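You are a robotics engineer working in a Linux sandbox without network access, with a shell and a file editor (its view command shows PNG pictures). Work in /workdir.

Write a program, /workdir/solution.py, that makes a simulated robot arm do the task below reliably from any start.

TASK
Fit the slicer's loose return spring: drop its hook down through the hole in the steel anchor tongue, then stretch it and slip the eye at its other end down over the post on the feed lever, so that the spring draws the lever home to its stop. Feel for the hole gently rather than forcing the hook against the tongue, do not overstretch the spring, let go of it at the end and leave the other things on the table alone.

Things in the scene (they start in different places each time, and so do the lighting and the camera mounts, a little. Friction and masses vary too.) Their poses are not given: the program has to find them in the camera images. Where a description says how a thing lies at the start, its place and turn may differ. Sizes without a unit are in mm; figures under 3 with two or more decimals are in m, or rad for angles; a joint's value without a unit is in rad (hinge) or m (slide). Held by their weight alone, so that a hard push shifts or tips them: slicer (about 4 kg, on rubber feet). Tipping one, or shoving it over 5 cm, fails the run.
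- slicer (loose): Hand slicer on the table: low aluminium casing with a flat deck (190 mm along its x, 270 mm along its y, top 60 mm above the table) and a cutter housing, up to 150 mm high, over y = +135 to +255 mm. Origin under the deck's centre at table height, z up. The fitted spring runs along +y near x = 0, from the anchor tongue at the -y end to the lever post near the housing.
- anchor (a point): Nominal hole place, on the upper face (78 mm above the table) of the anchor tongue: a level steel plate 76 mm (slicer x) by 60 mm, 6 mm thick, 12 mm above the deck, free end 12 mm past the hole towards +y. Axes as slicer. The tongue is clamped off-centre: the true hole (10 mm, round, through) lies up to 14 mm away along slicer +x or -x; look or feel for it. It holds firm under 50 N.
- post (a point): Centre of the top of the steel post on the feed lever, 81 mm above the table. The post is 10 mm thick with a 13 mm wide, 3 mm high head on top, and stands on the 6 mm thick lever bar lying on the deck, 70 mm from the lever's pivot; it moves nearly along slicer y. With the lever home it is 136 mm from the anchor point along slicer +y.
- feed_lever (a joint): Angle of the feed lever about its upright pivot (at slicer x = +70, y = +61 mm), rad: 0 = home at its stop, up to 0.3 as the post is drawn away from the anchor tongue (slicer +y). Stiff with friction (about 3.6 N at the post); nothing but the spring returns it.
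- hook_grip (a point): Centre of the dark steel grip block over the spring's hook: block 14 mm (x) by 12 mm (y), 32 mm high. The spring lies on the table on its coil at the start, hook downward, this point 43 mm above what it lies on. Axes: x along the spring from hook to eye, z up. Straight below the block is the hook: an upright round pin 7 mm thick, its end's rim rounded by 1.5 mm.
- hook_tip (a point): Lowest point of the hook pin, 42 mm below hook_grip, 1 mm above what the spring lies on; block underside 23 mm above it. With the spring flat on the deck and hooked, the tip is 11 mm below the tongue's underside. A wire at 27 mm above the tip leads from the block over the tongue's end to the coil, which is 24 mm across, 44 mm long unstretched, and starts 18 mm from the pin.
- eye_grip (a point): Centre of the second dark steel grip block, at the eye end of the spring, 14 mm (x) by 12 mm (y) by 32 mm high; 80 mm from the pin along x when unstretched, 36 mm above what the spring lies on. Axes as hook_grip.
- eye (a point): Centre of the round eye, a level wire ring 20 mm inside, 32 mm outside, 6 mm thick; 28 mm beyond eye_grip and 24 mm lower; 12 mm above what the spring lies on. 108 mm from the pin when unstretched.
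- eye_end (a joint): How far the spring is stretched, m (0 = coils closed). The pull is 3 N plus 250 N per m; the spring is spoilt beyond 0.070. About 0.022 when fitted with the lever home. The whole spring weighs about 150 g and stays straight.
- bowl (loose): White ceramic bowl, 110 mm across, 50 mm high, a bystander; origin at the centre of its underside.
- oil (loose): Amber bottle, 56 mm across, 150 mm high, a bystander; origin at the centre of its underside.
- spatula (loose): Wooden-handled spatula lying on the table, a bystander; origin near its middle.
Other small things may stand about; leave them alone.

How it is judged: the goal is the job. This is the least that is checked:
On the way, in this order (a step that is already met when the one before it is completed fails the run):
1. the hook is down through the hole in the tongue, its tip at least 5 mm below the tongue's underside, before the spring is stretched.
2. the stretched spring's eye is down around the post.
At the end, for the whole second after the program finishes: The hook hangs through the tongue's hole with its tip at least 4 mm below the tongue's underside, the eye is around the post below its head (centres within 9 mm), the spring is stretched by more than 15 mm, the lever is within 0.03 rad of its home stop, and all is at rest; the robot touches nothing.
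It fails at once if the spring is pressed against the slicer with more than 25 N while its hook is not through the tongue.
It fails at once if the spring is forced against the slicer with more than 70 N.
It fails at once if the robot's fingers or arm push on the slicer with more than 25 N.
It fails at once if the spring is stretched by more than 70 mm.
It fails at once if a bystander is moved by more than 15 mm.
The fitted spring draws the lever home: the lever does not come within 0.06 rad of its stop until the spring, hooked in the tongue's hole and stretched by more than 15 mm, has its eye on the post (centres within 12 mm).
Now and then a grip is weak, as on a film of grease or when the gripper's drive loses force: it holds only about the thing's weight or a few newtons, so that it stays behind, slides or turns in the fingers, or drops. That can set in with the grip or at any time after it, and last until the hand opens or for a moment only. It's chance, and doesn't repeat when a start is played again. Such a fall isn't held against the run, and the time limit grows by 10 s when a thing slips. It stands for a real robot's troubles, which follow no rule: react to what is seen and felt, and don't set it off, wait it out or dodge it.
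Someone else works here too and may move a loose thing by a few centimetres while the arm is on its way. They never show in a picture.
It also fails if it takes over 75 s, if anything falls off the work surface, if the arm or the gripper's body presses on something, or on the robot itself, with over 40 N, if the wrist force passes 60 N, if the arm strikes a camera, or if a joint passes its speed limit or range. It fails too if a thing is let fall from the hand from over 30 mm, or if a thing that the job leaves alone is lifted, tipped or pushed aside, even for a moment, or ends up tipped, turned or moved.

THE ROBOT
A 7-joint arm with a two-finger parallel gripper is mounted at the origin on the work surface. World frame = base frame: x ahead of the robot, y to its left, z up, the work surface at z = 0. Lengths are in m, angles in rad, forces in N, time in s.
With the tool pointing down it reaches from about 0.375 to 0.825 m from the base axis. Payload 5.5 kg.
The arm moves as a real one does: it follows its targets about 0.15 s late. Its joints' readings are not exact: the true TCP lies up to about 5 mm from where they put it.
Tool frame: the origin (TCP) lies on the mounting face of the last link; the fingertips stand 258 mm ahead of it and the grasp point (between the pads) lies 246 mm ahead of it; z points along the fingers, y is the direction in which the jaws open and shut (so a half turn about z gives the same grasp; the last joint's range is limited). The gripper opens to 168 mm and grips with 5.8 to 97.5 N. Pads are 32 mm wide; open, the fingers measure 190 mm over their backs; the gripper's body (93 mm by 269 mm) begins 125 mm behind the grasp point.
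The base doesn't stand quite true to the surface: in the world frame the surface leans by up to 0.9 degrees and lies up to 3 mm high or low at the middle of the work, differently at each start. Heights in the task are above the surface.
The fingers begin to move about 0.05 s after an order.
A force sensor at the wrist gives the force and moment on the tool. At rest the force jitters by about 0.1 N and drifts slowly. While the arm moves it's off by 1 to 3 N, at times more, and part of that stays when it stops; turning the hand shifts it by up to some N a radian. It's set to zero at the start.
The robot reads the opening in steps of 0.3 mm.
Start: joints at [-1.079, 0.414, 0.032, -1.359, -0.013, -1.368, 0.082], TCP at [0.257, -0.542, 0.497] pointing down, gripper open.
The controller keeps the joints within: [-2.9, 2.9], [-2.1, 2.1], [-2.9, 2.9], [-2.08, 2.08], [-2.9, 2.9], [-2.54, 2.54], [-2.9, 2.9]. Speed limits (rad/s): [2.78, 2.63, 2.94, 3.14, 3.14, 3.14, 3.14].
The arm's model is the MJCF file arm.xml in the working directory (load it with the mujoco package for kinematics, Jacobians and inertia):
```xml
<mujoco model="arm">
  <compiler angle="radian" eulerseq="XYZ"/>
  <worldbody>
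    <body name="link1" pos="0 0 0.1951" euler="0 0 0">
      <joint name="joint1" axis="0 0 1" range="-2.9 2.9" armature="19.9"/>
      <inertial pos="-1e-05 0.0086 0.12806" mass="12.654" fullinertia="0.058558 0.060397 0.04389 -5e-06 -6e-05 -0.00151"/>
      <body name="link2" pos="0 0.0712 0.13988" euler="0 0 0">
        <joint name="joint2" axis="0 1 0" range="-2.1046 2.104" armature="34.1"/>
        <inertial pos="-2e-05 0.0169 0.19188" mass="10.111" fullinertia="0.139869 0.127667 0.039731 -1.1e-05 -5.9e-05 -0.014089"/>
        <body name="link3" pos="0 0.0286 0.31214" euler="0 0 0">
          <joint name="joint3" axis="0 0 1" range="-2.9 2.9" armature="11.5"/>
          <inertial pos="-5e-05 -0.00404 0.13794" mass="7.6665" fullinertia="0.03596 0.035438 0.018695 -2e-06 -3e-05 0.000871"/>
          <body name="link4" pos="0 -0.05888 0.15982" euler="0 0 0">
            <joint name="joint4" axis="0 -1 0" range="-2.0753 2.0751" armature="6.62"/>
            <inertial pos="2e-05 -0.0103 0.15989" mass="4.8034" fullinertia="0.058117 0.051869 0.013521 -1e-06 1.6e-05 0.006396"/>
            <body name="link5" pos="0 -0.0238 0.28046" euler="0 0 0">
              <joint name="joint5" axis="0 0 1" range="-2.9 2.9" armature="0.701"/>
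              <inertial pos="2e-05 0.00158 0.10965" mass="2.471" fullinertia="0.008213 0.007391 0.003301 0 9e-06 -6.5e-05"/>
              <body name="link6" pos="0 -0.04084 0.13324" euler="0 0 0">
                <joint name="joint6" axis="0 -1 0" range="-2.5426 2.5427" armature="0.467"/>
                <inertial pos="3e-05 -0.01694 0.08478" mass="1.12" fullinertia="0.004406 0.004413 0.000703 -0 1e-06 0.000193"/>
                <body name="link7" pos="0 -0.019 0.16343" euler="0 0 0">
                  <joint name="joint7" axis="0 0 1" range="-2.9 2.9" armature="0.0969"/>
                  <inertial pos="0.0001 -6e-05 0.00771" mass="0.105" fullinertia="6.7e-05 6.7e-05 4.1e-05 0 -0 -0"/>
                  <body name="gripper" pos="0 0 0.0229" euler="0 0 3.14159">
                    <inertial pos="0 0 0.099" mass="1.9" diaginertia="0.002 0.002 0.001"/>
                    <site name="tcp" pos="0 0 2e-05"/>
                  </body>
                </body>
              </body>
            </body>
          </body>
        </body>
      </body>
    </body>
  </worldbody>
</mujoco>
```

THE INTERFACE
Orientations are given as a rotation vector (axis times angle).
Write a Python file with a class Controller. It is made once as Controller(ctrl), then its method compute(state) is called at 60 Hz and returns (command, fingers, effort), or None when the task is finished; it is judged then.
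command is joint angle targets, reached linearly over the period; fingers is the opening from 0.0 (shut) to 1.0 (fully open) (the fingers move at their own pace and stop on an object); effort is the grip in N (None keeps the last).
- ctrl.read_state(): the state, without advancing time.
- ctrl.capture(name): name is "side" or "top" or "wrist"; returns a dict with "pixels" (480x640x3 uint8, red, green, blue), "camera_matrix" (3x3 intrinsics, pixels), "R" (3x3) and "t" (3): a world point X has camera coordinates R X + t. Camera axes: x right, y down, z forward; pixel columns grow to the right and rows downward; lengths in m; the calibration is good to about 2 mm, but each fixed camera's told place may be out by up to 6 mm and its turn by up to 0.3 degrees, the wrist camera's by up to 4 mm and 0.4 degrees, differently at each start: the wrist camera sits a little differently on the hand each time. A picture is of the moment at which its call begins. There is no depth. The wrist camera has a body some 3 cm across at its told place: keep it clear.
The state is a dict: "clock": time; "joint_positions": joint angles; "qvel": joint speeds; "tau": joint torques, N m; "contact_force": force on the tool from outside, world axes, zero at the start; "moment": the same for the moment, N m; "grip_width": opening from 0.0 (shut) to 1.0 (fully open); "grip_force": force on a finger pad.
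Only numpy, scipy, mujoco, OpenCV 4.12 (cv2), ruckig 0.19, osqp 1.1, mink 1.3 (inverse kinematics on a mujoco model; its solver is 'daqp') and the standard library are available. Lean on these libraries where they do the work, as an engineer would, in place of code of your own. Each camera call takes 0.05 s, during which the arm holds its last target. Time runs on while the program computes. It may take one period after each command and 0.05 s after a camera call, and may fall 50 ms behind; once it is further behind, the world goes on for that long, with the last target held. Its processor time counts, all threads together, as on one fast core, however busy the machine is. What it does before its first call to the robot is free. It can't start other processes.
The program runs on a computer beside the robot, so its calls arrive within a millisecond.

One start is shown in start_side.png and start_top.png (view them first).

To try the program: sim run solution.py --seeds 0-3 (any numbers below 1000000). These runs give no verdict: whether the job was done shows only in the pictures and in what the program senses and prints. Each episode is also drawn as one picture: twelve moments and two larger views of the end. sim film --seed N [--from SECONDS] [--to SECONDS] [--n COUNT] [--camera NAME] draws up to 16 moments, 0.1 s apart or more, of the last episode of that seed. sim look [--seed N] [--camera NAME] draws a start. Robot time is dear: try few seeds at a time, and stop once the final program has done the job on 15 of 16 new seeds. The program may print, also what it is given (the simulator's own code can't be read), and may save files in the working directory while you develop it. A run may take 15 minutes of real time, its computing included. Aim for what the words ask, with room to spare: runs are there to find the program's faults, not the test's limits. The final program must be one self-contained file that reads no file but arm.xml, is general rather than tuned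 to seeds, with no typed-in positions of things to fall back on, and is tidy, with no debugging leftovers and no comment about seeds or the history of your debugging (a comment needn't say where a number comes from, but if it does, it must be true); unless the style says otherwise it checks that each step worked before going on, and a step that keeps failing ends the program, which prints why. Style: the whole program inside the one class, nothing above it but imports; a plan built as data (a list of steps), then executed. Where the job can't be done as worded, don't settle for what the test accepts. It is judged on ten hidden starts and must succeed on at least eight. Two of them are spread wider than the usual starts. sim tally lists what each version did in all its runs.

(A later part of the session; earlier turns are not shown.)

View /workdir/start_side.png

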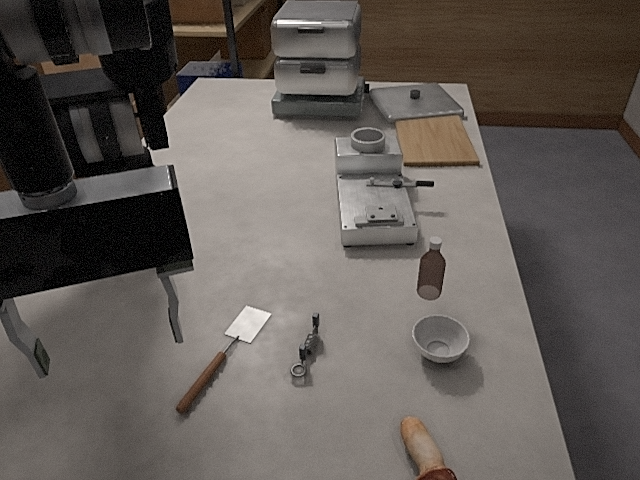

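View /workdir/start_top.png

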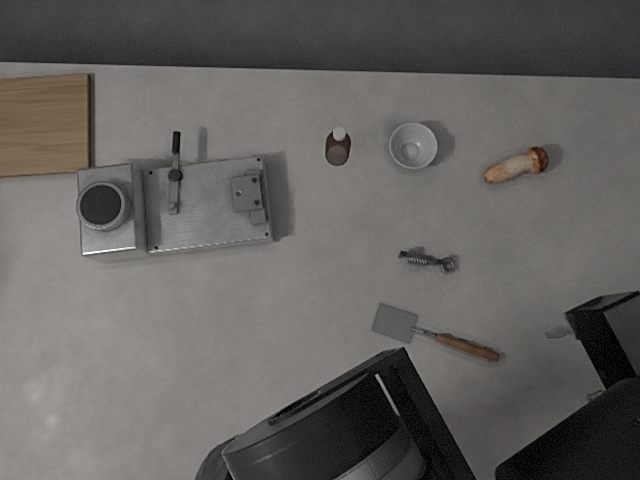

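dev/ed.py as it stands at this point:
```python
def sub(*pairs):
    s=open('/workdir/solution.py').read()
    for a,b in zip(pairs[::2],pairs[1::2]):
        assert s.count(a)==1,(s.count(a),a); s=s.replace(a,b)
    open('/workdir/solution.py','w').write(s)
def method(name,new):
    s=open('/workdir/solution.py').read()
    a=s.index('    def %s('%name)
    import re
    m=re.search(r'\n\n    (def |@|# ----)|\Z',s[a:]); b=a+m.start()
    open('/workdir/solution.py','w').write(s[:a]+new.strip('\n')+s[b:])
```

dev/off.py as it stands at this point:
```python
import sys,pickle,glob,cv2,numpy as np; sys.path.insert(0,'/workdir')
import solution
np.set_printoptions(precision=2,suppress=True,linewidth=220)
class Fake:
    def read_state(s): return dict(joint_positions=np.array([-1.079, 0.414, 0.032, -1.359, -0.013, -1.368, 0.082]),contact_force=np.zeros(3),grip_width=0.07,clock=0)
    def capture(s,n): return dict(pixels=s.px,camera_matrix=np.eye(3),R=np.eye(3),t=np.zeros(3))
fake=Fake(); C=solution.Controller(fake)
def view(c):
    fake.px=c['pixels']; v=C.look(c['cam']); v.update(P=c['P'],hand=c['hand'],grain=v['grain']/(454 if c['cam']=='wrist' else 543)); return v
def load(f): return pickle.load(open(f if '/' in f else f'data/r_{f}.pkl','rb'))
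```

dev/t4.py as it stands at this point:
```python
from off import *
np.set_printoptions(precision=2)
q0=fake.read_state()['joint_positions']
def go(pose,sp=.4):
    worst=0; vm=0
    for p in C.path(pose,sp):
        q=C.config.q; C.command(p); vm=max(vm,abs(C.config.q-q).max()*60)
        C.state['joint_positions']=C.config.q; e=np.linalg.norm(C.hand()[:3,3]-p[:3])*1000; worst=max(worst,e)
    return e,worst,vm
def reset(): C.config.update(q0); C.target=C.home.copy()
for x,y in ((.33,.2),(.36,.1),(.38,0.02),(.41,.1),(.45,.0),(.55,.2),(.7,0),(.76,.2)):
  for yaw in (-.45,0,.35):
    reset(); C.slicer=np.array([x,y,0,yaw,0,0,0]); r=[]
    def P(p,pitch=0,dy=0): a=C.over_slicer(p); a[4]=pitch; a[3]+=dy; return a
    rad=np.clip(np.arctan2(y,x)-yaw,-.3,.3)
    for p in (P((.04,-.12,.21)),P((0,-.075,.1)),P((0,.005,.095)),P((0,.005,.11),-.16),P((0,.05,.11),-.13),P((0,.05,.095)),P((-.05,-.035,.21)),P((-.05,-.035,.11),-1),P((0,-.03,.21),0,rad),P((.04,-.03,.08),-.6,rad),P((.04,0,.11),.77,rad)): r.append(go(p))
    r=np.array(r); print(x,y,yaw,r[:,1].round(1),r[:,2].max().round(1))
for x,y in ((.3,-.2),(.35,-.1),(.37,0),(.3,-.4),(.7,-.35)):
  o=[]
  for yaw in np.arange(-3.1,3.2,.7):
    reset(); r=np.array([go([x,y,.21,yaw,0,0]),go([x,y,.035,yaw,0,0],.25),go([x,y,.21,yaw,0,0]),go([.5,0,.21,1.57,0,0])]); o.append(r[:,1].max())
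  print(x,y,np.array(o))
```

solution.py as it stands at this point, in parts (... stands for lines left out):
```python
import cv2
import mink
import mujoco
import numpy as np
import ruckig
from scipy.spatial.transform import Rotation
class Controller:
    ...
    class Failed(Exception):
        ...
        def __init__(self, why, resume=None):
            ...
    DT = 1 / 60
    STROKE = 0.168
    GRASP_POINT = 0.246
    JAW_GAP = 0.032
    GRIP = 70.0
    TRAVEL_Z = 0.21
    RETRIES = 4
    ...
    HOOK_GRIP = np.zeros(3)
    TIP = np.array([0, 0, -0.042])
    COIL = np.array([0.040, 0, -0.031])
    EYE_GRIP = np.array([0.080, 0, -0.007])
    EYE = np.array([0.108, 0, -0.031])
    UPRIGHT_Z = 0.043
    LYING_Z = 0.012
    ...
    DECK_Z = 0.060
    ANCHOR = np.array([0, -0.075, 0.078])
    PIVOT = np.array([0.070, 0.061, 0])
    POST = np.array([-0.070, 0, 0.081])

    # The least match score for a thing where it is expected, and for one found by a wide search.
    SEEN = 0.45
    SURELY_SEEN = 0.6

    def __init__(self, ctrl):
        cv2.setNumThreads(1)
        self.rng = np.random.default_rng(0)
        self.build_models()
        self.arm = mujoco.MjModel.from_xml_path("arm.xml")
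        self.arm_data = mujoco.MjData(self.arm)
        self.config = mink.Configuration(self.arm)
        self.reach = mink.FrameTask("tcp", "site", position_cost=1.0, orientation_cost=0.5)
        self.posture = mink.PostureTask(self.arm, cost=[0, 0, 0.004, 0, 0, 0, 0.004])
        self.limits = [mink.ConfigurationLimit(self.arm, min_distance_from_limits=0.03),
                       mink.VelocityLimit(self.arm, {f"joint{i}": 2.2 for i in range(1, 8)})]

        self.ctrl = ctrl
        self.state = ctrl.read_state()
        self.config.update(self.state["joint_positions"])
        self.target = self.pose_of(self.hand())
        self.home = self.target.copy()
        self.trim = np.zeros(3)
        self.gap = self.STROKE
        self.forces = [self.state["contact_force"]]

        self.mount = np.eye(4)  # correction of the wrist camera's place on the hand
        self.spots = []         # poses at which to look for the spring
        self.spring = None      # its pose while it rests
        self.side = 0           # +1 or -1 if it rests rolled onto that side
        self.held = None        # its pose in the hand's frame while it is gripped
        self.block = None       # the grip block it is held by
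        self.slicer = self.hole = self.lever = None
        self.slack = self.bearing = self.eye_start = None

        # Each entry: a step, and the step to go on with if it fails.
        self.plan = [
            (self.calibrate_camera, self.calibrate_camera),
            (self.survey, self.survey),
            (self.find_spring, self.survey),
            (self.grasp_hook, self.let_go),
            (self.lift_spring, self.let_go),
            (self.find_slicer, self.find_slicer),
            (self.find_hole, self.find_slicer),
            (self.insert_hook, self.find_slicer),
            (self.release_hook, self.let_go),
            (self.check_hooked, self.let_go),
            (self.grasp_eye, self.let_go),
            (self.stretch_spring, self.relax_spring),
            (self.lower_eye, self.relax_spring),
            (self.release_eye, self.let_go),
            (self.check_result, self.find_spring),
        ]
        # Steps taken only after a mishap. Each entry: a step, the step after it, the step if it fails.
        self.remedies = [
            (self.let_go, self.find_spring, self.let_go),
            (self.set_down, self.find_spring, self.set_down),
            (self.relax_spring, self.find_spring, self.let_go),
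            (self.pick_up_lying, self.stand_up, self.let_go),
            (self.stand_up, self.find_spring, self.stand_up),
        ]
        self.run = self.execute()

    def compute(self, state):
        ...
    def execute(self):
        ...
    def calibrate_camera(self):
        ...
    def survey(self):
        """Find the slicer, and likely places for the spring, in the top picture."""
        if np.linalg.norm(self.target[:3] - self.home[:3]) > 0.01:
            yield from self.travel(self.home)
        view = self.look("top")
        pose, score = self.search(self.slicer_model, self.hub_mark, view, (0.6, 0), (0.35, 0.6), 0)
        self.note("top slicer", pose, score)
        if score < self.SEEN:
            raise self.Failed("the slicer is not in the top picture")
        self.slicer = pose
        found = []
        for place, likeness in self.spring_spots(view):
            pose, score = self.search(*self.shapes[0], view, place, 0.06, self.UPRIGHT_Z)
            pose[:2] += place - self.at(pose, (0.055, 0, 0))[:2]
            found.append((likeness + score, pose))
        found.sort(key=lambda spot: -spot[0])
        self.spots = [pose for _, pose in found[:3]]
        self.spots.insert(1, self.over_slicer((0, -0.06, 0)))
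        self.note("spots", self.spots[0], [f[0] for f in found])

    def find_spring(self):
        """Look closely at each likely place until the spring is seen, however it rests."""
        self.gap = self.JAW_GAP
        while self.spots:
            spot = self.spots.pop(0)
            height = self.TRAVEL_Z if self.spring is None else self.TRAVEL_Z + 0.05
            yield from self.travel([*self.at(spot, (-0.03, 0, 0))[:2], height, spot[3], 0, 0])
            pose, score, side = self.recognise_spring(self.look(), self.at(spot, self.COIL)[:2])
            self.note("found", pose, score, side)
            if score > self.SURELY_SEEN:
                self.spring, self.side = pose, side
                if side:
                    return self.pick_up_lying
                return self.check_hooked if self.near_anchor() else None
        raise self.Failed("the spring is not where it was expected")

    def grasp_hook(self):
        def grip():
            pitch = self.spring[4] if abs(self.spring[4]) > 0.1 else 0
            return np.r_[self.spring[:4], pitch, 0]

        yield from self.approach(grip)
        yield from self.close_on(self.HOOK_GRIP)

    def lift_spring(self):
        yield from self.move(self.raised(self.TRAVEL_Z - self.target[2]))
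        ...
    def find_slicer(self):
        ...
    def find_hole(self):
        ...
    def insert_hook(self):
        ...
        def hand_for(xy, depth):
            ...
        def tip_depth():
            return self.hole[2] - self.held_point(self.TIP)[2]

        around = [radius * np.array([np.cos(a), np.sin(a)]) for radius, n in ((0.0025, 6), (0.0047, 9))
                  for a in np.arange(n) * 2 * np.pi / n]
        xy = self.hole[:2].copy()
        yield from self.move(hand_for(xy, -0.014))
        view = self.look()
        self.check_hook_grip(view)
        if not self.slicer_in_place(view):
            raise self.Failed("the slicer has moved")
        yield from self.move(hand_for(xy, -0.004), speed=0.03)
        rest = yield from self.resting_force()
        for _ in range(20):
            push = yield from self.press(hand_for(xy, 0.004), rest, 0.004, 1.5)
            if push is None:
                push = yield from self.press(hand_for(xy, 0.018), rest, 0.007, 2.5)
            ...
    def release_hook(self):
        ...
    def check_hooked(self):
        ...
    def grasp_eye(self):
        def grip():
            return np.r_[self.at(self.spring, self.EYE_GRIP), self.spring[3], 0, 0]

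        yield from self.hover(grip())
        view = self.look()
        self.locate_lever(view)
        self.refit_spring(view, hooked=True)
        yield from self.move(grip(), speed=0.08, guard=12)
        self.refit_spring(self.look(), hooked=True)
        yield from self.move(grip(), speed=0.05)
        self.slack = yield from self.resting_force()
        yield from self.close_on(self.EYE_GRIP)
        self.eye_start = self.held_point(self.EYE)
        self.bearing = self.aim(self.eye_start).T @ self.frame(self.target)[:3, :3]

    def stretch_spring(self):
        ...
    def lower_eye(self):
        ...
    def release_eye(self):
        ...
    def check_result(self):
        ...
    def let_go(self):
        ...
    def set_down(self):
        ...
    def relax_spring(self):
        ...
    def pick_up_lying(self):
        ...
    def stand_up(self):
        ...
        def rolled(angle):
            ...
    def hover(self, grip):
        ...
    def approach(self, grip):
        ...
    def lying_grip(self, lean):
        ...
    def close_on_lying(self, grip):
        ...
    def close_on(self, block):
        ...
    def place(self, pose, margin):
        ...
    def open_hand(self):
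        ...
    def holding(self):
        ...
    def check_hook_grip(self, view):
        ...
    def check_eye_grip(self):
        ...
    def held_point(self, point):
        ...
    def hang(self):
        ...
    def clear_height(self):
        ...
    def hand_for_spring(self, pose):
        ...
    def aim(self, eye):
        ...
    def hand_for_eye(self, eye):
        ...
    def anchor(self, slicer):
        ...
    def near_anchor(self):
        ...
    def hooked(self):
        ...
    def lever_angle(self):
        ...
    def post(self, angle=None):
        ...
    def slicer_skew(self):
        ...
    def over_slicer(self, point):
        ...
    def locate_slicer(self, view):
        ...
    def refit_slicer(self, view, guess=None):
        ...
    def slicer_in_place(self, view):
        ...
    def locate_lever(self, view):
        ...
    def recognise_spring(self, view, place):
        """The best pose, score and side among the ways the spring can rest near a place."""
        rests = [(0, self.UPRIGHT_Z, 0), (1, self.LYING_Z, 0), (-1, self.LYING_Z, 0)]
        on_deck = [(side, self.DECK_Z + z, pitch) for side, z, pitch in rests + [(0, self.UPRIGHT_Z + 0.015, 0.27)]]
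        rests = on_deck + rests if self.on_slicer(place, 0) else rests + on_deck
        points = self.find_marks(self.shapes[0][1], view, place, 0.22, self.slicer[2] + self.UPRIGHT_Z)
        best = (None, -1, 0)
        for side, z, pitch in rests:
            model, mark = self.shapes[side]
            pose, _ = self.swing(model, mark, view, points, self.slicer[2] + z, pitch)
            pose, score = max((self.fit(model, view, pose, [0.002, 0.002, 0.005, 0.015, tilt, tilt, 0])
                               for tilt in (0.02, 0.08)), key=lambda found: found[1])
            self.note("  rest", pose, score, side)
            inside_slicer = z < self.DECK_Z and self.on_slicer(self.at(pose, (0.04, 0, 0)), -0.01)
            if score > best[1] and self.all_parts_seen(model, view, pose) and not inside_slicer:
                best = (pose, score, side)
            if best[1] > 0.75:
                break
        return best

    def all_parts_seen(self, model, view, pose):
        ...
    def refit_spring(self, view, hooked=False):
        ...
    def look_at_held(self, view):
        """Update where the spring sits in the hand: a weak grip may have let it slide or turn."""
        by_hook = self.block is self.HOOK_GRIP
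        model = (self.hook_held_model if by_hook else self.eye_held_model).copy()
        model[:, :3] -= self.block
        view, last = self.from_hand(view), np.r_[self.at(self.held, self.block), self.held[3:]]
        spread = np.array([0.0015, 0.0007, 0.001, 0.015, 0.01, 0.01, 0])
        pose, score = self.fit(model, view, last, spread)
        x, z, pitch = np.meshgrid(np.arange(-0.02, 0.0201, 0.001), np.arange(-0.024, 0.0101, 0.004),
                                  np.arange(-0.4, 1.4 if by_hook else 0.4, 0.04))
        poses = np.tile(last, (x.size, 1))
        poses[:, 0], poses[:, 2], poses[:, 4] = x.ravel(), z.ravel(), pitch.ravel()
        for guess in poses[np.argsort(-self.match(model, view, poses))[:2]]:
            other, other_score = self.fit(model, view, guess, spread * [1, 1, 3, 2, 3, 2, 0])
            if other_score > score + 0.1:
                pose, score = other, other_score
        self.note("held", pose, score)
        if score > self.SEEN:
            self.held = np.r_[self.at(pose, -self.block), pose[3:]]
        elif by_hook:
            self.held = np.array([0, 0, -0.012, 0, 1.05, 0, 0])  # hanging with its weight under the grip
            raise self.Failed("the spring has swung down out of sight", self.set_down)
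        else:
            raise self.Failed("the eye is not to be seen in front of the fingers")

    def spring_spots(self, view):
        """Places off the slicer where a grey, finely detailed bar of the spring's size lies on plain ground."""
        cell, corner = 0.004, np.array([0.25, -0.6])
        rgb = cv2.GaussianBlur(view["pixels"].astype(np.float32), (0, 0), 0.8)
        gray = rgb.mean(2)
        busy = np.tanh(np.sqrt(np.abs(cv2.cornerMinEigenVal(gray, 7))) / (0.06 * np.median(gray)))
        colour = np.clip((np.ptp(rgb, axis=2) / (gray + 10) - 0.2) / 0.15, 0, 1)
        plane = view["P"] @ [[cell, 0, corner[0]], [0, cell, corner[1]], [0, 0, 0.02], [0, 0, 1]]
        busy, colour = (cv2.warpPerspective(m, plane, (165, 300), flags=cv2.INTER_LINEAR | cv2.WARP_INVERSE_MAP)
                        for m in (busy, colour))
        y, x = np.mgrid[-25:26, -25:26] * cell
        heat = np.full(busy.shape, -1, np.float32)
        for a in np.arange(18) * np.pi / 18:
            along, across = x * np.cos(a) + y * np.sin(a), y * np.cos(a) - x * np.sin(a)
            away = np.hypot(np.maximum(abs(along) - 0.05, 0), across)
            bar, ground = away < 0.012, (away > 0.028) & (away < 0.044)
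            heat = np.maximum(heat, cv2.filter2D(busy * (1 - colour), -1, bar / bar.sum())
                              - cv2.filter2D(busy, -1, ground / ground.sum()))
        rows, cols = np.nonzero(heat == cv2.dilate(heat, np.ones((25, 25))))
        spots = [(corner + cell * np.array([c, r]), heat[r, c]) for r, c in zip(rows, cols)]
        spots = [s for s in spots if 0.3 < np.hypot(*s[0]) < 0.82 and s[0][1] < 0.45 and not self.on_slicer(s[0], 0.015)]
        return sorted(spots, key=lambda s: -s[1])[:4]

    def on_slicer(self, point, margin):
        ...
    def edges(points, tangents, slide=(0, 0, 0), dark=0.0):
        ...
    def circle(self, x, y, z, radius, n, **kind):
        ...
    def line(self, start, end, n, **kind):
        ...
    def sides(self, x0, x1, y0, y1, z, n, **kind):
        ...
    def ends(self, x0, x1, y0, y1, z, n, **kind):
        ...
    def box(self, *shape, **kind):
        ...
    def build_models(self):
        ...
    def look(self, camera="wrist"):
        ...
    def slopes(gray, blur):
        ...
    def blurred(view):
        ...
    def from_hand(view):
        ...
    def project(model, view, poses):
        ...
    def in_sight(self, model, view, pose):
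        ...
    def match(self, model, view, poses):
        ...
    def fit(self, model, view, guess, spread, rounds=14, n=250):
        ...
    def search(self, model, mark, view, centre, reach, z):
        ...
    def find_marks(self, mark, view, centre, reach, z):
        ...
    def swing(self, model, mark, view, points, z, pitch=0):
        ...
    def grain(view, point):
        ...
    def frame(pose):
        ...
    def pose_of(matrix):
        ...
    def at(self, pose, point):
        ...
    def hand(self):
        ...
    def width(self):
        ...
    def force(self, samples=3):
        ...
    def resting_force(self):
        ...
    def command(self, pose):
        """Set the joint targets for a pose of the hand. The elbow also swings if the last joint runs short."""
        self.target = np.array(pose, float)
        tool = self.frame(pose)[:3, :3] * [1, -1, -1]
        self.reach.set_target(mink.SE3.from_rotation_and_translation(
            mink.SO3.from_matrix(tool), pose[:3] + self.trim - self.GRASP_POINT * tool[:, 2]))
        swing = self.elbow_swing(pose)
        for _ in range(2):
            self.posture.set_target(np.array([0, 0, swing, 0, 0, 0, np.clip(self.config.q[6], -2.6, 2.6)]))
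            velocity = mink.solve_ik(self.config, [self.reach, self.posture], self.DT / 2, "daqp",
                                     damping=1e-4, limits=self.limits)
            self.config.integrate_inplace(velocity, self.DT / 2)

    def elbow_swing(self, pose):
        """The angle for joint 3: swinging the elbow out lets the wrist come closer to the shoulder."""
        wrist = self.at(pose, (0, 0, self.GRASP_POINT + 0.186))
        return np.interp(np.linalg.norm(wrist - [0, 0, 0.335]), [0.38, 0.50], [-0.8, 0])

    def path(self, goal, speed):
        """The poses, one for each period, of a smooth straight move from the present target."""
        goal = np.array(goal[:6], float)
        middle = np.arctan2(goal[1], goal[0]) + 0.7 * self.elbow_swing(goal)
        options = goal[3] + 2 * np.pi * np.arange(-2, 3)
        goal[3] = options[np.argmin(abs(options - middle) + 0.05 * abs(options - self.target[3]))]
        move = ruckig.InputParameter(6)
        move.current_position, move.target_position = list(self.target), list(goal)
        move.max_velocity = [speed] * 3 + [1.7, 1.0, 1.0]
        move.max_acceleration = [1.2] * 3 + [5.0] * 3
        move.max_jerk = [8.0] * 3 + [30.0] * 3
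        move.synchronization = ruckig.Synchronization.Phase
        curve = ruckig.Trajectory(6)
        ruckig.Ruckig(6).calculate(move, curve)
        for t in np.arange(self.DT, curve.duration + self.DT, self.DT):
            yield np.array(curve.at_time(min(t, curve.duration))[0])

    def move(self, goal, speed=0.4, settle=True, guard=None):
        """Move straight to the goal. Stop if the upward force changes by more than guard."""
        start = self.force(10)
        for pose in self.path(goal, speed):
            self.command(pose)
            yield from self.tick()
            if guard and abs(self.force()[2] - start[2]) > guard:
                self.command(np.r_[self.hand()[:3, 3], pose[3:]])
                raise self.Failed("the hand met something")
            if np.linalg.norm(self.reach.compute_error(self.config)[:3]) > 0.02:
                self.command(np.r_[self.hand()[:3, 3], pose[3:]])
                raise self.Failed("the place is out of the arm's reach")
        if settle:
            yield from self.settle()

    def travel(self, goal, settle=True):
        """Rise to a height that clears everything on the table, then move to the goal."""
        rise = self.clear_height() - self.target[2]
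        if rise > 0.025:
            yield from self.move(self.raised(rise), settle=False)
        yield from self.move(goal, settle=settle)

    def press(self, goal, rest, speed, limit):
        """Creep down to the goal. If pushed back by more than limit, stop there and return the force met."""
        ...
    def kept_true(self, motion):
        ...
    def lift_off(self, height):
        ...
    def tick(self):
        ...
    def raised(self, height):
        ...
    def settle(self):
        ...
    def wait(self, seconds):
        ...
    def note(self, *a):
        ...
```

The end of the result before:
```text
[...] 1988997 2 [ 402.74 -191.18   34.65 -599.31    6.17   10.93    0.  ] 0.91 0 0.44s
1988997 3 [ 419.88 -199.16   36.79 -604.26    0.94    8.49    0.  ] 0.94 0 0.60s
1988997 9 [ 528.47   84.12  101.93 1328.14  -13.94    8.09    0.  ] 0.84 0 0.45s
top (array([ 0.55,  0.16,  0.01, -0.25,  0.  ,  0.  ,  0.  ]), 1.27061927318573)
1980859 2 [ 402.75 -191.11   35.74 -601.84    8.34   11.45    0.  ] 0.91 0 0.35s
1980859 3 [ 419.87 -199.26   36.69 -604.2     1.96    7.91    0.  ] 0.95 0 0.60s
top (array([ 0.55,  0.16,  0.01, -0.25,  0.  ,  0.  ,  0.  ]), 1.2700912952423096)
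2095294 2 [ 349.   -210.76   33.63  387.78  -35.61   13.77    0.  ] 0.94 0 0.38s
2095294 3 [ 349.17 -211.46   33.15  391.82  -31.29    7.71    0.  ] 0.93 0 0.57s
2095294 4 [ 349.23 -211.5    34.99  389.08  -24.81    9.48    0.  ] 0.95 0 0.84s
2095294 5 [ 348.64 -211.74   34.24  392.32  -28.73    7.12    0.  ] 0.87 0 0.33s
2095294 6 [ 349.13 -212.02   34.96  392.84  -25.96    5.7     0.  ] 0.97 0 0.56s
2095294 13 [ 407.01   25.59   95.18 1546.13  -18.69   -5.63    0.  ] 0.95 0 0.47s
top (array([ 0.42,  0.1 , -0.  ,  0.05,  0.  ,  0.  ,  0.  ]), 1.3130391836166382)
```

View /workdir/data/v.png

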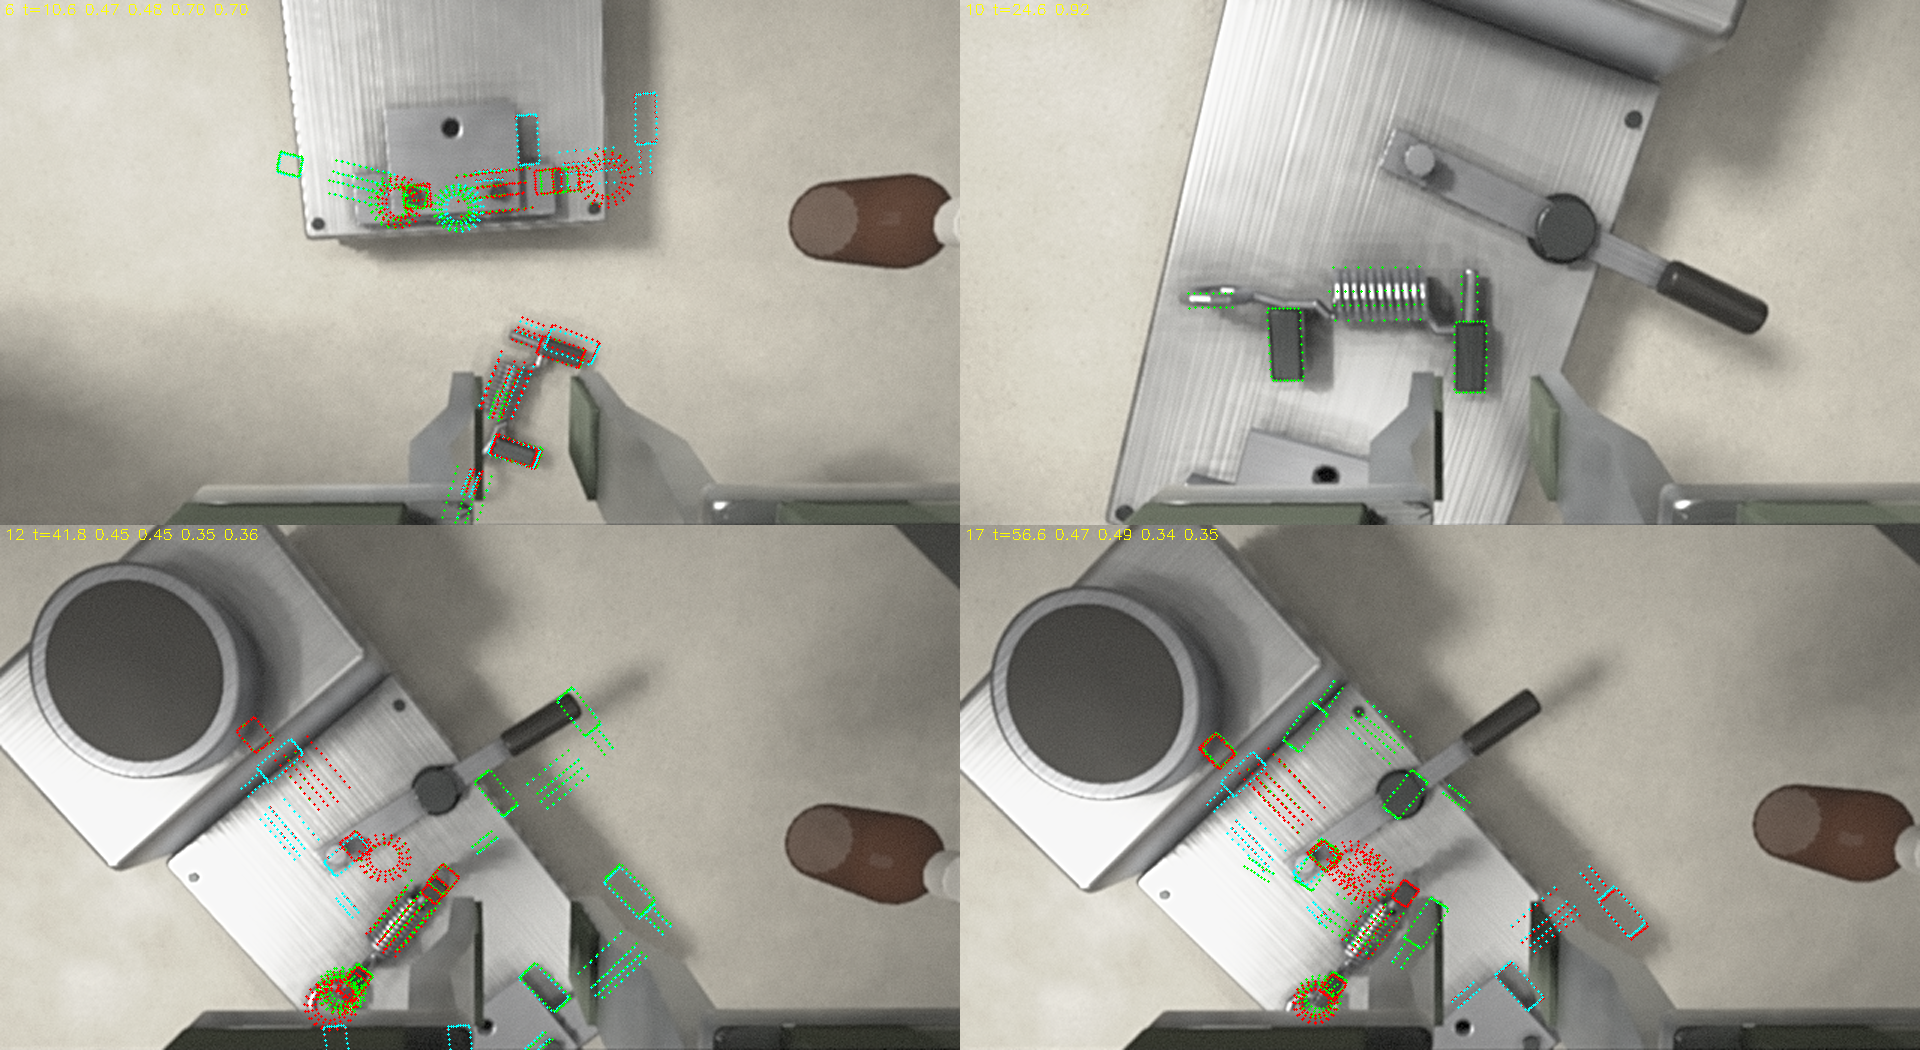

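```bash
cd /workdir; python - <<'E'
import sys; sys.path.insert(0,'dev')
from ed import *
method('find_spring','''
    def find_spring(self):
        """Look closely at each likely place until the spring is seen, however it rests."""
        self.gap = self.JAW_GAP
        while self.spots:
            spot = self.spots.pop(0)
            for _ in range(2):
                back, height = (0.07, spot[2] + 0.06) if spot[2] > 0.15 else (0.03, self.TRAVEL_Z)
                yield from self.travel([*self.at(spot, (-back, 0, 0))[:2], height, spot[3], 0, 0])
                sure, score, side, spot = self.recognise_spring(self.look(), self.at(spot, self.COIL)[:2])
                self.note("found", spot, score, side, sure)
                if sure:
                    self.spring, self.side = spot, side
                    if side:
                        return self.pick_up_lying
                    return self.check_hooked if self.near_anchor() else None
                if score < 0.55:
                    break
                spot[4:] = 0  # perhaps it is partly hidden: look once more, from right above it
        raise self.Failed("the spring is not where it was expected")
''')
sub('"""The best pose, score and side among the ways the spring can rest near a place."""',
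'"""The likeliest way for the spring to rest near a place: whether it is sure, score, side and pose."""',
"best = (None, -1, 0)","best = (False, -1.0, 0, None)",
"""            if score > best[1] and self.all_parts_seen(model, view, pose) and not inside_slicer:
                best = (pose, score, side)
            if best[1] > 0.75:
""","""            sure = score > self.SURELY_SEEN and self.all_parts_seen(model, view, pose)
            if (sure, score) > best[:2] and not inside_slicer:
                best = (sure, score, side, pose)
            if best[0] and best[1] > 0.8:
""","SURELY_SEEN = 0.6","SURELY_SEEN = 0.65",
"""        self.refit_spring(view, hooked=True)
        yield from self.move(grip(), speed=0.08, guard=12)
        self.refit_spring(self.look(), hooked=True)
        yield from self.move(grip(), speed=0.05)
""","""        self.refit_spring(view, hooked=True)
        self.spring[2] += self.hole[2] + 0.018 - grip()[2]  # on the deck, eye_grip is 18 mm above the tongue
        yield from self.move(grip(), speed=0.08, guard=12)
""",
"""        self.spots.insert(1, self.over_slicer((0, -0.06, 0)))
""","""        self.spots.insert(1 if found and found[0][0] > 0.75 else 0, self.over_slicer((0, -0.06, 0)))
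""",
"""        spots = [s for s in spots if 0.3 < np.hypot(*s[0]) < 0.82 and s[0][1] < 0.45 and not self.on_slicer(s[0], 0.015)]
""","""        handle = self.at(self.slicer, self.PIVOT + [0.07, -0.01, 0])[:2]
        spots = [(place, likeness) for place, likeness in spots
                 if 0.3 < np.linalg.norm(place) < 0.82 and place[1] < 0.45
                 and not self.on_slicer(place, 0.015) and np.linalg.norm(place - handle) > 0.04]
""",
'''"""Set the joint targets for a pose of the hand. The elbow also swings if the last joint runs short."""''','''"""Set the joint targets for a pose of the hand."""''',
"""        swing = self.elbow_swing(pose)
        for _ in range(2):
            self.posture.set_target(np.array([0, 0, swing, 0, 0, 0, np.clip(self.config.q[6], -2.6, 2.6)]))
""","""        twist = pose[3] - np.arctan2(pose[1], pose[0])
        swing = self.close_in_swing(pose) + np.sign(twist) * np.interp(abs(twist), [2.2, 3.3], [0, 0.6])
        self.posture.set_target(np.array([0, 0, swing, 0, 0, 0, 0]))
        for _ in range(2):
""","cost=[0, 0, 0.004, 0, 0, 0, 0.004]","cost=[0, 0, 0.004, 0, 0, 0, 0]",
"def elbow_swing(","def close_in_swing(","0.7 * self.elbow_swing(goal)","0.7 * self.close_in_swing(goal)",
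'''"""Set the joint targets for a pose of the hand."""''','''"""Set the joint targets for a pose of the hand. The elbow swings out where the last joint runs short."""''')
method('move','''
    def move(self, goal, speed=0.4, settle=True, guard=None):
        """Move straight to the goal. Stop if the upward force changes by more than guard."""
        start = self.force(10)
        for pose in self.path(goal, speed):
            for _ in range(30):  # wait for the joints where they cannot keep pace
                self.command(pose)
                yield from self.tick()
                if np.linalg.norm(self.reach.compute_error(self.config)[:3]) < 0.008:
                    break
            else:
                self.command(np.r_[self.hand()[:3, 3], pose[3:]])
                raise self.Failed("the place is out of the arm's reach")
            if guard and abs(self.force()[2] - start[2]) > guard:
                self.command(np.r_[self.hand()[:3, 3], pose[3:]])
                raise self.Failed("the hand met something")
        if settle:
            yield from self.settle()
''')
s=open('dev/t4.py').read()
a=s.index('for x,y in ((.33,.2)'); b=s.index('for x,y in ((.3,-.2)')
s=s[:a]+s[b:].replace('(.7,-.35))','(.7,-.35),(.45,-.2),(.58,.11),(.43,.1))').replace('np.arange(-3.1,3.2,.7)','np.r_[np.arange(-3.1,-2.2,.2),0,np.arange(2.1,3.2,.2)]').replace('r=np.array([go([x,y,.21,yaw,0,0])','go([.5,0,.21,1.57,0,0]); r=np.array([go([x,y,.21,yaw,0,0])')
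open('dev/t4b.py','w').write(s.replace('precision=2','precision=0'))
E
python dev/t4b.py
```

```text
0.3 -0.2 [ 0.  0.  0.  0.  0.  0. 17.  9. 16.  9.  1.  0.]
0.35 -0.1 [ 2.  0.  0.  0.  0.  0.  0.  6.  1.  0. 16.  6.]
0.37 0 [17.  6.  0.  0.  0.  0.  0.  0.  0. 13.  0. 14.]
0.3 -0.4 [ 0.  0.  0.  0.  0.  0.  0. 17.  0.  0.  0.  0.]
0.7 -0.35 [0. 0. 0. 0. 0. 0. 0. 0. 0. 0. 0. 0.]
0.45 -0.2 [0. 0. 0. 0. 0. 0. 0. 0. 0. 5. 0. 0.]
0.58 0.11 [0. 1. 0. 0. 0. 0. 0. 0. 0. 0. 0. 0.]
0.43 0.1 [ 1. 22.  0.  0.  0.  0.  0.  0.  0.  0.  0.  0.]
```

```bash
cd /workdir; (cat dev/inj.py; echo "    STEP='find_slicer'; DELAY=0.3; SOFT=2.5; OPEN=0.0") > dev/i3.py
(cat dev/inj.py; echo "    STEP='stretch_spring'; DELAY=1.6; SOFT=0.3; OPEN=0.2") > dev/i4.py
(cat dev/inj.py; echo "    STEP='insert_hook'; DELAY=0.3; SOFT=0.3; OPEN=0.12") > dev/i5.py
cat > dev/go.sh <<'E'
cd /workdir; f=dev/dbg_$(basename ${2:-x.py}); cat solution.py dev/wrap.py $2 > $f; sim run $f --seeds $1 > ${f%.py}.log; grep -v "$(cat dev/F)" ${f%.py}.log
E
bash dev/go.sh 12 dev/i3.py; bash dev/go.sh 11 dev/i4.py;  bash dev/go.sh 13 dev/i5.py
```

```text
seed 12: ran (32.1 s, 2.58 s of it while the program computed)
  peaks (forces smoothed over 0.04 s; joint_speed as a share of its limit): {'wrist_N': 12.63, 'joint_speed': 0.3}
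  printed:
    3.0 found [ 531.3 -306.1   43.6  279.2    2.5  -24.4    0. ] 0.8872 0.0000 1.0000
    8.5 held [ 0.1  0.2 -0.3 -3.9 -2.2 -8.4  0. ] 1.0615
    10.3 held [ -0.1   0.2  -1.2  -4.9 122.9   0.8   0. ] 0.9278
    11.8 held [ -0.1   0.2  -0.9  -5.5 123.5   3.4   0. ] 0.9118
    13.0 held [ -0.1   0.4  -0.6  -6.5 123.5   3.7   0. ] 0.8652
    18.4 dab [0. 0.] 0.0180 - [-0.1 -0.  -0.2]
    18.4 held [ -0.1   0.   -0.4  -4.  126.    3.3   0. ] 0.8753
    20.1 tip [  0.2  -0.8 -18.1]
    25.2 held [ 0.3 -0.3 -0.6  5.1 18.7 -2.4  0. ] 0.8174
    25.2 pull 12.0006 12.1424
    25.2 miss [-0.   0.  -1.8]
    27.0 held [ 0.4 -0.3  0.2  5.7 20.9  1.7  0. ] 0.7038
    27.0 pull 11.6767 12.0189
    27.0 lowered [-0.1 -0.2 -9.2]
    28.1 eased [-0.3 -7.2  4.1]
    30.3 result [ 550.8   96.9  101.7 1344.7   11.9   -2.5   20.7] 0.7932 [ -1.7  -4.5 -10.7] -0.0048
    30.3 tip [  0.5   2.  -17.2]
    30.3 s: the spring is fitted and the lever is home.
    data/r_2198813.pkl
seed 11: ran (44.23 s, 3.07 s of it while the program computed)
  peaks (forces smoothed over 0.04 s; joint_speed as a share of its limit): {'wrist_N': 13.96, 'joint_speed': 0.62}
  printed:
    3.0 found [  415.4  -137.3    33.2 -2147.9   -25.9   -13.7     0. ] 0.9324 0.0000 1.0000
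    8.8 held [ -0.    0.4   0.4  -3.6 -15.  -10.6   0. ] 1.0082
    12.1 held [-0.   1.1  0.4 -9.9 -6.5  7.3  0. ] 0.9981
    13.6 held [-0.1  0.4  0.8 -1.6 -5.5  0.1  0. ] 0.9695
    15.1 held [-0.1  0.3  0.6 -1.1 -5.6 -0.1  0. ] 0.9598
    20.5 dab [0. 0.] 0.0180 - [-0.1 -0.  -0.2]
    20.5 held [-0.1  0.2  0.9  0.7 -3.4  1.8  0. ] 0.8140
    22.0 tip [ -0.4  -0.7 -17.8]
    27.1 s, stretch_spring: the spring has slipped out of the fingers
    29.2 result [ 555.3  -43.8   98.6 1211.   -11.3  -29.2   35.8] 0.4098 [-1.9 -6.9 -8.2] 0.2241
    29.2 s, check_result: the spring is not stretched between the tongue and the post
    30.3 found [ 555.2  -44.1   97.5 1201.4   10.9   10.2    0. ] 0.8818 0.0000 1.0000
    31.8 tip [ -0.6  -0.1 -18.7]
    37.0 held [ 0.2  0.3 -0.8  5.1 12.   3.6  0. ] 0.8521
    37.0 pull 14.4250 14.1226
    37.0 miss [-0.4  0.3 -1.6]
    38.9 held [-0.   0.3 -1.1  1.3 17.2  5.3  0. ] 0.8106
    38.9 pull 13.5290 13.8744
    38.9 lowered [ -0.1  -0.6 -10.2]
    40.2 eased [-3.5 -6.3  2.8]
    42.4 result [ 555.5  -42.1   98.9 1215.    16.    -0.2   21. ] 0.7497 [ -2.6  -4.7 -11.1] -0.0037
    42.4 tip [  0.1   1.8 -17. ]
    42.4 s: the spring is fitted and the lever is home.
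    data/r_2205101.pkl
seed 13: ran (62.15 s, 4.98 s of it while the program computed)
  peaks (forces smoothed over 0.04 s; joint_speed as a share of its limit): {'wrist_N': 14.13, 'joint_speed': 0.39}; upsets: ['spring was moved 32 mm at 2.1 s']
  printed:
    3.1 found [ 434.2 -192.5   38.9  -47.1    5.5    8.2    0. ] 0.8550 0.0000 1.0000
    8.8 held [-0.1  0.1  0.3  2.1  0.6  0.7  0. ] 0.9913
    10.8 held [ 0.1  0.1  0.5  1.3  0.5 -0.2  0. ] 0.9554
    12.4 held [ 0.2  0.3  0.5 -1.6 -0.   2.2  0. ] 0.9417
    13.5 held [  6.6   0.   -6.9  -8.8 273.5  -9.3   0. ] 0.8050
    13.5 s, insert_hook: the spring has turned or slid in the fingers
    22.7 found [ 445.5  103.9  100.4 1831.2  -27.5    0.9    0. ] 0.9776 0.0000 1.0000
    27.8 held [  0.2   0.1  -0.1  -3.1 -22.7   1.4   0. ] 0.9354
    29.1 held [-1.1 -0.7 -8.9  7.3 65.4  0.1  0. ] 0.9384
    30.7 held [-1.1 -0.8 -8.8  7.9 65.1  0.8  0. ] 0.9279
    31.7 held [-1.  -0.7 -8.5  7.8 67.8  0.8  0. ] 0.8964
    37.1 dab [0. 0.] 0.0180 - [-0.3  0.  -0.1]
    37.1 held [  1.1  -0.1   2.2   5.1 132.6  -1.    0. ] 0.9232
    38.1 s, insert_hook: the hook did not go down through the hole
    40.0 held [  1.2   0.3   1.3   1.3 131.1  -4.1   0. ] 0.9923
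    41.7 held [  1.1   0.5   1.2  -0.6 130.3  -4.1   0. ] 0.9812
    42.9 held [  1.    0.4   1.6  -0.1 130.3  -3.6   0. ] 0.9496
    48.1 dab [0. 0.] 0.0168 [ 0.1 -1.   7.1] [ 0.6 -1.   9.3]
    48.1 held [  1.1   0.1   1.8   2.6 124.2   0.    0. ] 0.8813
    49.7 tip [ -0.    0.3 -16.5]
    55.0 held [-0.6 -0.3 -0.2  6.5 -1.6 17.4  0. ] 0.8782
    55.0 pull 14.3636 13.9422
    55.0 miss [-0.3 -0.6 -1.5]
    56.9 held [-0.5 -0.4  0.2 12.4 -2.3 19.6  0. ] 0.8965
    56.9 pull 13.9378 14.1169
    56.9 lowered [-0.2  0.3 -8.9]
    58.2 eased [-1.5 -6.6  8.4]
    60.4 result [ 468.3   62.4  102.7 1345.    13.2    0.9   21.6] 0.7968 [ -1.6  -4.7 -11.4] 0.0012
    60.4 tip [  1.3   1.7 -17.9]
    60.4 s: the spring is fitted and the lever is home.
    data/r_2214312.pkl
```

```bash
cd /workdir; cat > dev/t11.py <<'E'
from off import *
sh,L=load('2214312')
for i,c in enumerate(sh):
    if 27<c['t']<44:
        v=C.from_hand(view(c)); o=[]
        for g in ([-.001,-.0007,-.0089,.007,.065,0,0],[.0011,.0003,.0015,.001,.131,0,0]):
            p,s=C.fit(C.hook_held_model,v,g,[0.0015, 0.0007, 0.001, 0.015, 0.01, 0.01, 0]); o+=[p[:6]*1000,round(s,2)]
        print(i,'%.1f'%c['t'],*o)
m=(L[:,0]>26)&(L[:,0]<43); print(L[m][::20,17].round()); m=(L[:,0]>32)&(L[:,0]<37.2); print(L[m][::10,12].round(1))
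E
python dev/t11.py
```

```text
13 27.8 [ -0.91  -0.72  -9.3  -13.12  70.5    0.69] 0.43 [  0.32   0.29   4.23 -14.07 117.13   3.9 ] 0.54
14 29.1 [-1.06 -0.79 -8.75  8.17 66.16  0.01] 0.94 [  1.14   0.35   1.29   0.97 131.14  -4.2 ] 0.98
15 30.7 [-1.08 -0.75 -8.84  7.63 65.04  0.82] 0.93 [  1.09   0.44   1.12  -0.49 129.49  -2.88] 0.97
16 31.7 [-1.03 -0.74 -8.6   7.7  67.36  0.56] 0.9 [  0.92   0.47   1.32  -0.24 128.19  -1.83] 0.98
17 37.1 [-1.39 -0.82 -8.13  9.38 63.25 -0.49] 0.82 [  1.     0.13   1.9    2.2  131.3    0.03] 0.92
18 40.0 [-1.04 -0.82 -8.74  8.31 66.24  0.22] 0.94 [  1.17   0.43   1.31   0.08 131.11  -4.11] 0.99
19 41.7 [-1.08 -0.73 -8.92  7.34 64.57  1.11] 0.92 [  1.14   0.46   1.26  -0.67 130.58  -2.13] 0.98
20 42.9 [-1.07 -0.75 -8.73  7.46 66.53  0.1 ] 0.88 [  0.97   0.38   1.63   0.68 130.15  -2.64] 0.95
[ 0.  0. 70. 70. 70. 70. 70. 30. 70. 70. 70. 70. 70. 70. 70. 70. 70. 70. 70. 70. 70. 70. 70. 70. 70. 70. 70. 70. 70. 70. 70. 70. 70. 70. 70. 70. 70. 70. 70. 70. 70. 70. 70. 70. 70.]
[-1.6 -1.5 -2.3 -1.9 -1.7 -1.8 -1.4 -1.6 -1.8 -1.8 -2.2 -1.4 -1.6 -1.6 -1.8 -1.9 -1.8 -1.9 -1.6 -1.7 -1.7 -1.4 -1.7 -1.6 -2.1 -1.7 -1.9 -1.9 -1.6 -1.9 -2.1]
```

```bash
cd /workdir; python - <<'E'
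import sys; sys.path.insert(0,'dev')
from ed import *
s=open('solution.py').read()
a=s.index("        x, z, pitch = np.meshgrid("); b=s.index('        self.note("held", pose, score)')
sub(s[a:b],'''        if score < 0.8 or abs(pose[4] - last[4]) > 0.025:
            # Depth and pitch trade off against each other, so every depth gets its own search.
            x, pitch = np.meshgrid(np.arange(-0.02, 0.0201, 0.001), np.arange(-0.4, 1.4 if by_hook else 0.4, 0.03))
            poses, found = np.tile(last, (x.size, 1)), []
            for z in np.arange(-0.024, 0.0101, 0.003):
                poses[:, 0], poses[:, 2], poses[:, 4] = x.ravel(), z, pitch.ravel()
                guess = poses[self.match(model, self.blurred(view), poses).argmax()]
                found.append(self.fit(model, view, guess, spread * [0.7, 1, 1.5, 1, 2, 1.5, 0], rounds=8, n=100))
            guess, _ = max(found, key=lambda f: f[1] - 3 * np.linalg.norm(f[0][:3] - last[:3]))
            other, other_score = self.fit(model, view, guess, spread)
            if other_score > score + 0.05:
                pose, score = other, other_score
''',"hand_for(xy, 0.018), rest, 0.007, 2.5","hand_for(xy, 0.026), rest, 0.007, 2.0")
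E
cat > dev/t11.py <<'E'
from off import *
import time
C.block=C.HOOK_GRIP; C.note=lambda n,p,s: print(n,p[:6]*1000,round(s,2))
for f,idx in (('2214312',(14,15,16,17,7,8)),('1981372',(6,)),('1997249',(20,)),('2154355',(7,8))):
  sh,L=load(f)
  for i in idx:
    C.held=np.array([0,0,0,0,-.02,0,0.]); t=time.time(); print(f,i,end=' ')
    try: C.look_at_held(view(sh[i]))
    except C.Failed as e: print(e)
print(time.time()-t)
E
python dev/t11.py
(cat dev/inj.py; echo "    STEP='find_hole'; DELAY=0.5; SOFT=0.3; OPEN=0.25") > dev/i5.py
cat > dev/i6.py <<'E'
    def active(s):
        g=s.run; n=[]
        while g is not None: n.append(g.gi_code.co_name); g=g.gi_yieldfrom
        return n
    _c=compute
    def compute(s,st):
        r=s._c(st)
        if r is None: return r
        if not hasattr(s,'t0') and 'find_slicer' in s.active(): s.t0=st['clock']; s.n=0
        t=st['clock']-getattr(s,'t0',1e9)
        if 0<t<1.2:
            s.n+=1
            return r[0],(0.0125/0.168 if s.n in (20,21,22) else r[1]),5.8
        return r
E
bash dev/go.sh 14 dev/i5.py; bash dev/go.sh 15 dev/i6.py
```

```text
2214312 14 held [  1.04   0.32   0.89   1.08 128.48  -4.78] 0.98
2214312 15 held [  0.78   0.31  -0.06   0.31 121.39  -1.33] 0.98
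2214312 16 held [  0.69   0.31   0.19   0.78 121.69  -1.71] 0.98
2214312 17 held [  1.09   0.14   2.36   2.46 133.86  -1.6 ] 0.93
2214312 7 held [ 0.15  0.25  0.3  -0.73 -4.43  2.62] 0.94
2214312 8 held [  6.21  -0.28  -9.1   -6.02 263.22 -11.2 ] 0.81
1981372 6 held [  2.44  -0.29   0.69   5.21 229.42   8.59] 0.89
1997249 20 held [ -0.37  -0.49  -3.1    6.13 406.99   0.87] 0.64
2154355 7 held [-0.07  0.02  0.1  -0.9  -3.05  2.69] 0.96
2154355 8 held [  2.06  -0.01   0.42   0.55 241.15  11.28] 0.82
0.31633639335632324
seed 14: ran (70.99 s, 4.09 s of it while the program computed)
  peaks (forces smoothed over 0.04 s; joint_speed as a share of its limit): {'wrist_N': 13.32, 'joint_speed': 0.77}
  printed:
    2.6 found [  595.7  -245.3    39.2 -1317.7   -20.      8.7     0. ] 0.9383 0.0000 1.0000
    8.8 held [  0.   -0.3   1.5   1.  -17.7   6.2   0. ] 0.9723
    11.8 held [ 0.3  0.1  1.6 -4.7 -7.1  5.6  0. ] 0.8428
    12.9 s, find_hole: the spring has slipped out of the fingers
    15.1 found [ 777.2  -79.6   12.1 1815.6   -3.7  -79.2    0. ] 0.8012 -1.0000 1.0000
    42.0 found [ 649.5   10.4  102.7 3055.2   17.7   15.7    0. ] 0.9125 0.0000 1.0000
    46.5 held [-0.1  0.   0.5  1.1  7.3  9.4  0. ] 0.9008
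    48.2 held [-0.1  0.1  0.4 -0.   4.5  6.6  0. ] 0.8569
    49.7 held [-0.1  0.4  0.5 -3.5  4.2  8.7  0. ] 0.8821
    51.0 held [-0.1  0.6  0.4 -6.1  3.5 10.6  0. ] 0.8981
    56.9 dab [0. 0.] 0.0187 [-0.7 -1.6  9.1] [-0.9 -1.7 10.2]
    56.9 held [-0.1  0.4  0.4 -3.4  3.6  3.7  0. ] 0.8447
    58.2 tip [  0.7  -0.1 -20.2]
    63.8 held [ 0.9 -0.3 -2.2 -3.  19.1  4.2  0. ] 0.8853
    63.8 pull 12.7042 12.9357
    63.8 miss [-0.7 -0.2 -3. ]
    65.4 held [ 0.5 -0.4 -2.7 -5.1  4.8  8.4  0. ] 0.7574
    65.4 pull 12.3643 12.6872
    65.4 lowered [-0.1 -0.9 -9.7]
    66.7 eased [ 1.  -7.1 -4.1]
    69.3 result [ 632.   -68.6  102.5 1806.6  -10.8    0.6   20.3] 0.8643 [ 1.3 -5.1 -7.5] -0.0022
    69.3 tip [  0.2   2.2 -17.3]
    69.3 s: the spring is fitted and the lever is home.
    data/r_2229670.pkl
seed 15: ran (50.92 s, 2.75 s of it while the program computed)
  peaks (forces smoothed over 0.04 s; joint_speed as a share of its limit): {'wrist_N': 12.2, 'joint_speed': 0.68}
  printed:
    2.9 found [  558.2  -270.3    32.6 -2328.7     6.1     2.9     0. ] 0.9081 0.0000 1.0000
    8.8 held [-0.1 -0.2  1.3  0.1  5.  -2.4  0. ] 1.0509
    12.1 held [ -1.9   0.6  -0.5   2.5 782.6  -0.2   0. ] 0.3845
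    12.1 s, find_slicer: the spring has swung down out of sight
    23.2 found [ 432.7  134.3   98.3 1841.7   -6.7    6.     0. ] 0.9176 0.0000 1.0000
    28.2 held [-0.   0.4  0.1 -2.1 -3.7 -3.6  0. ] 0.8972
    29.7 held [ 0.3  0.4 -0.7 -4.2 -1.7 -2.8  0. ] 0.8833
    31.2 held [ 0.3  0.5 -0.9 -5.1 -4.3 -0.1  0. ] 0.8852
    32.2 held [ 0.2  0.4 -1.1 -3.6 -5.  -1.3  0. ] 0.9157
    37.6 dab [0. 0.] 0.0189 [-0.2 -1.8  7.6] [-0.3 -2.4 10.3]
    37.6 held [  0.1   0.4  -1.4  -5.6 -10.6   2.4   0. ] 0.8559
    39.0 tip [  0.2  -0.2 -18.7]
    44.3 held [ 0.3 -0.3 -1.2 -5.1  8.4 -1.2  0. ] 0.9430
    44.3 pull 11.8570 12.1123
    44.3 miss [ 0.2  0.3 -2.6]
    46.0 held [ 0.3 -0.4 -1.6  0.8  8.4 -3.2  0. ] 0.8587
    46.0 pull 11.6560 11.9739
    46.0 lowered [ -0.2   0.  -10.6]
    47.1 eased [-4.8 -9.7 -2.2]
    49.2 result [ 463.1   86.2  100.9 1304.4    0.4    5.2   20.3] 0.8612 [ -1.5  -5.3 -10.2] 0.0003
    49.2 tip [  0.1   2.1 -18. ]
    49.2 s: the spring is fitted and the lever is home.
    data/r_2237437.pkl
```

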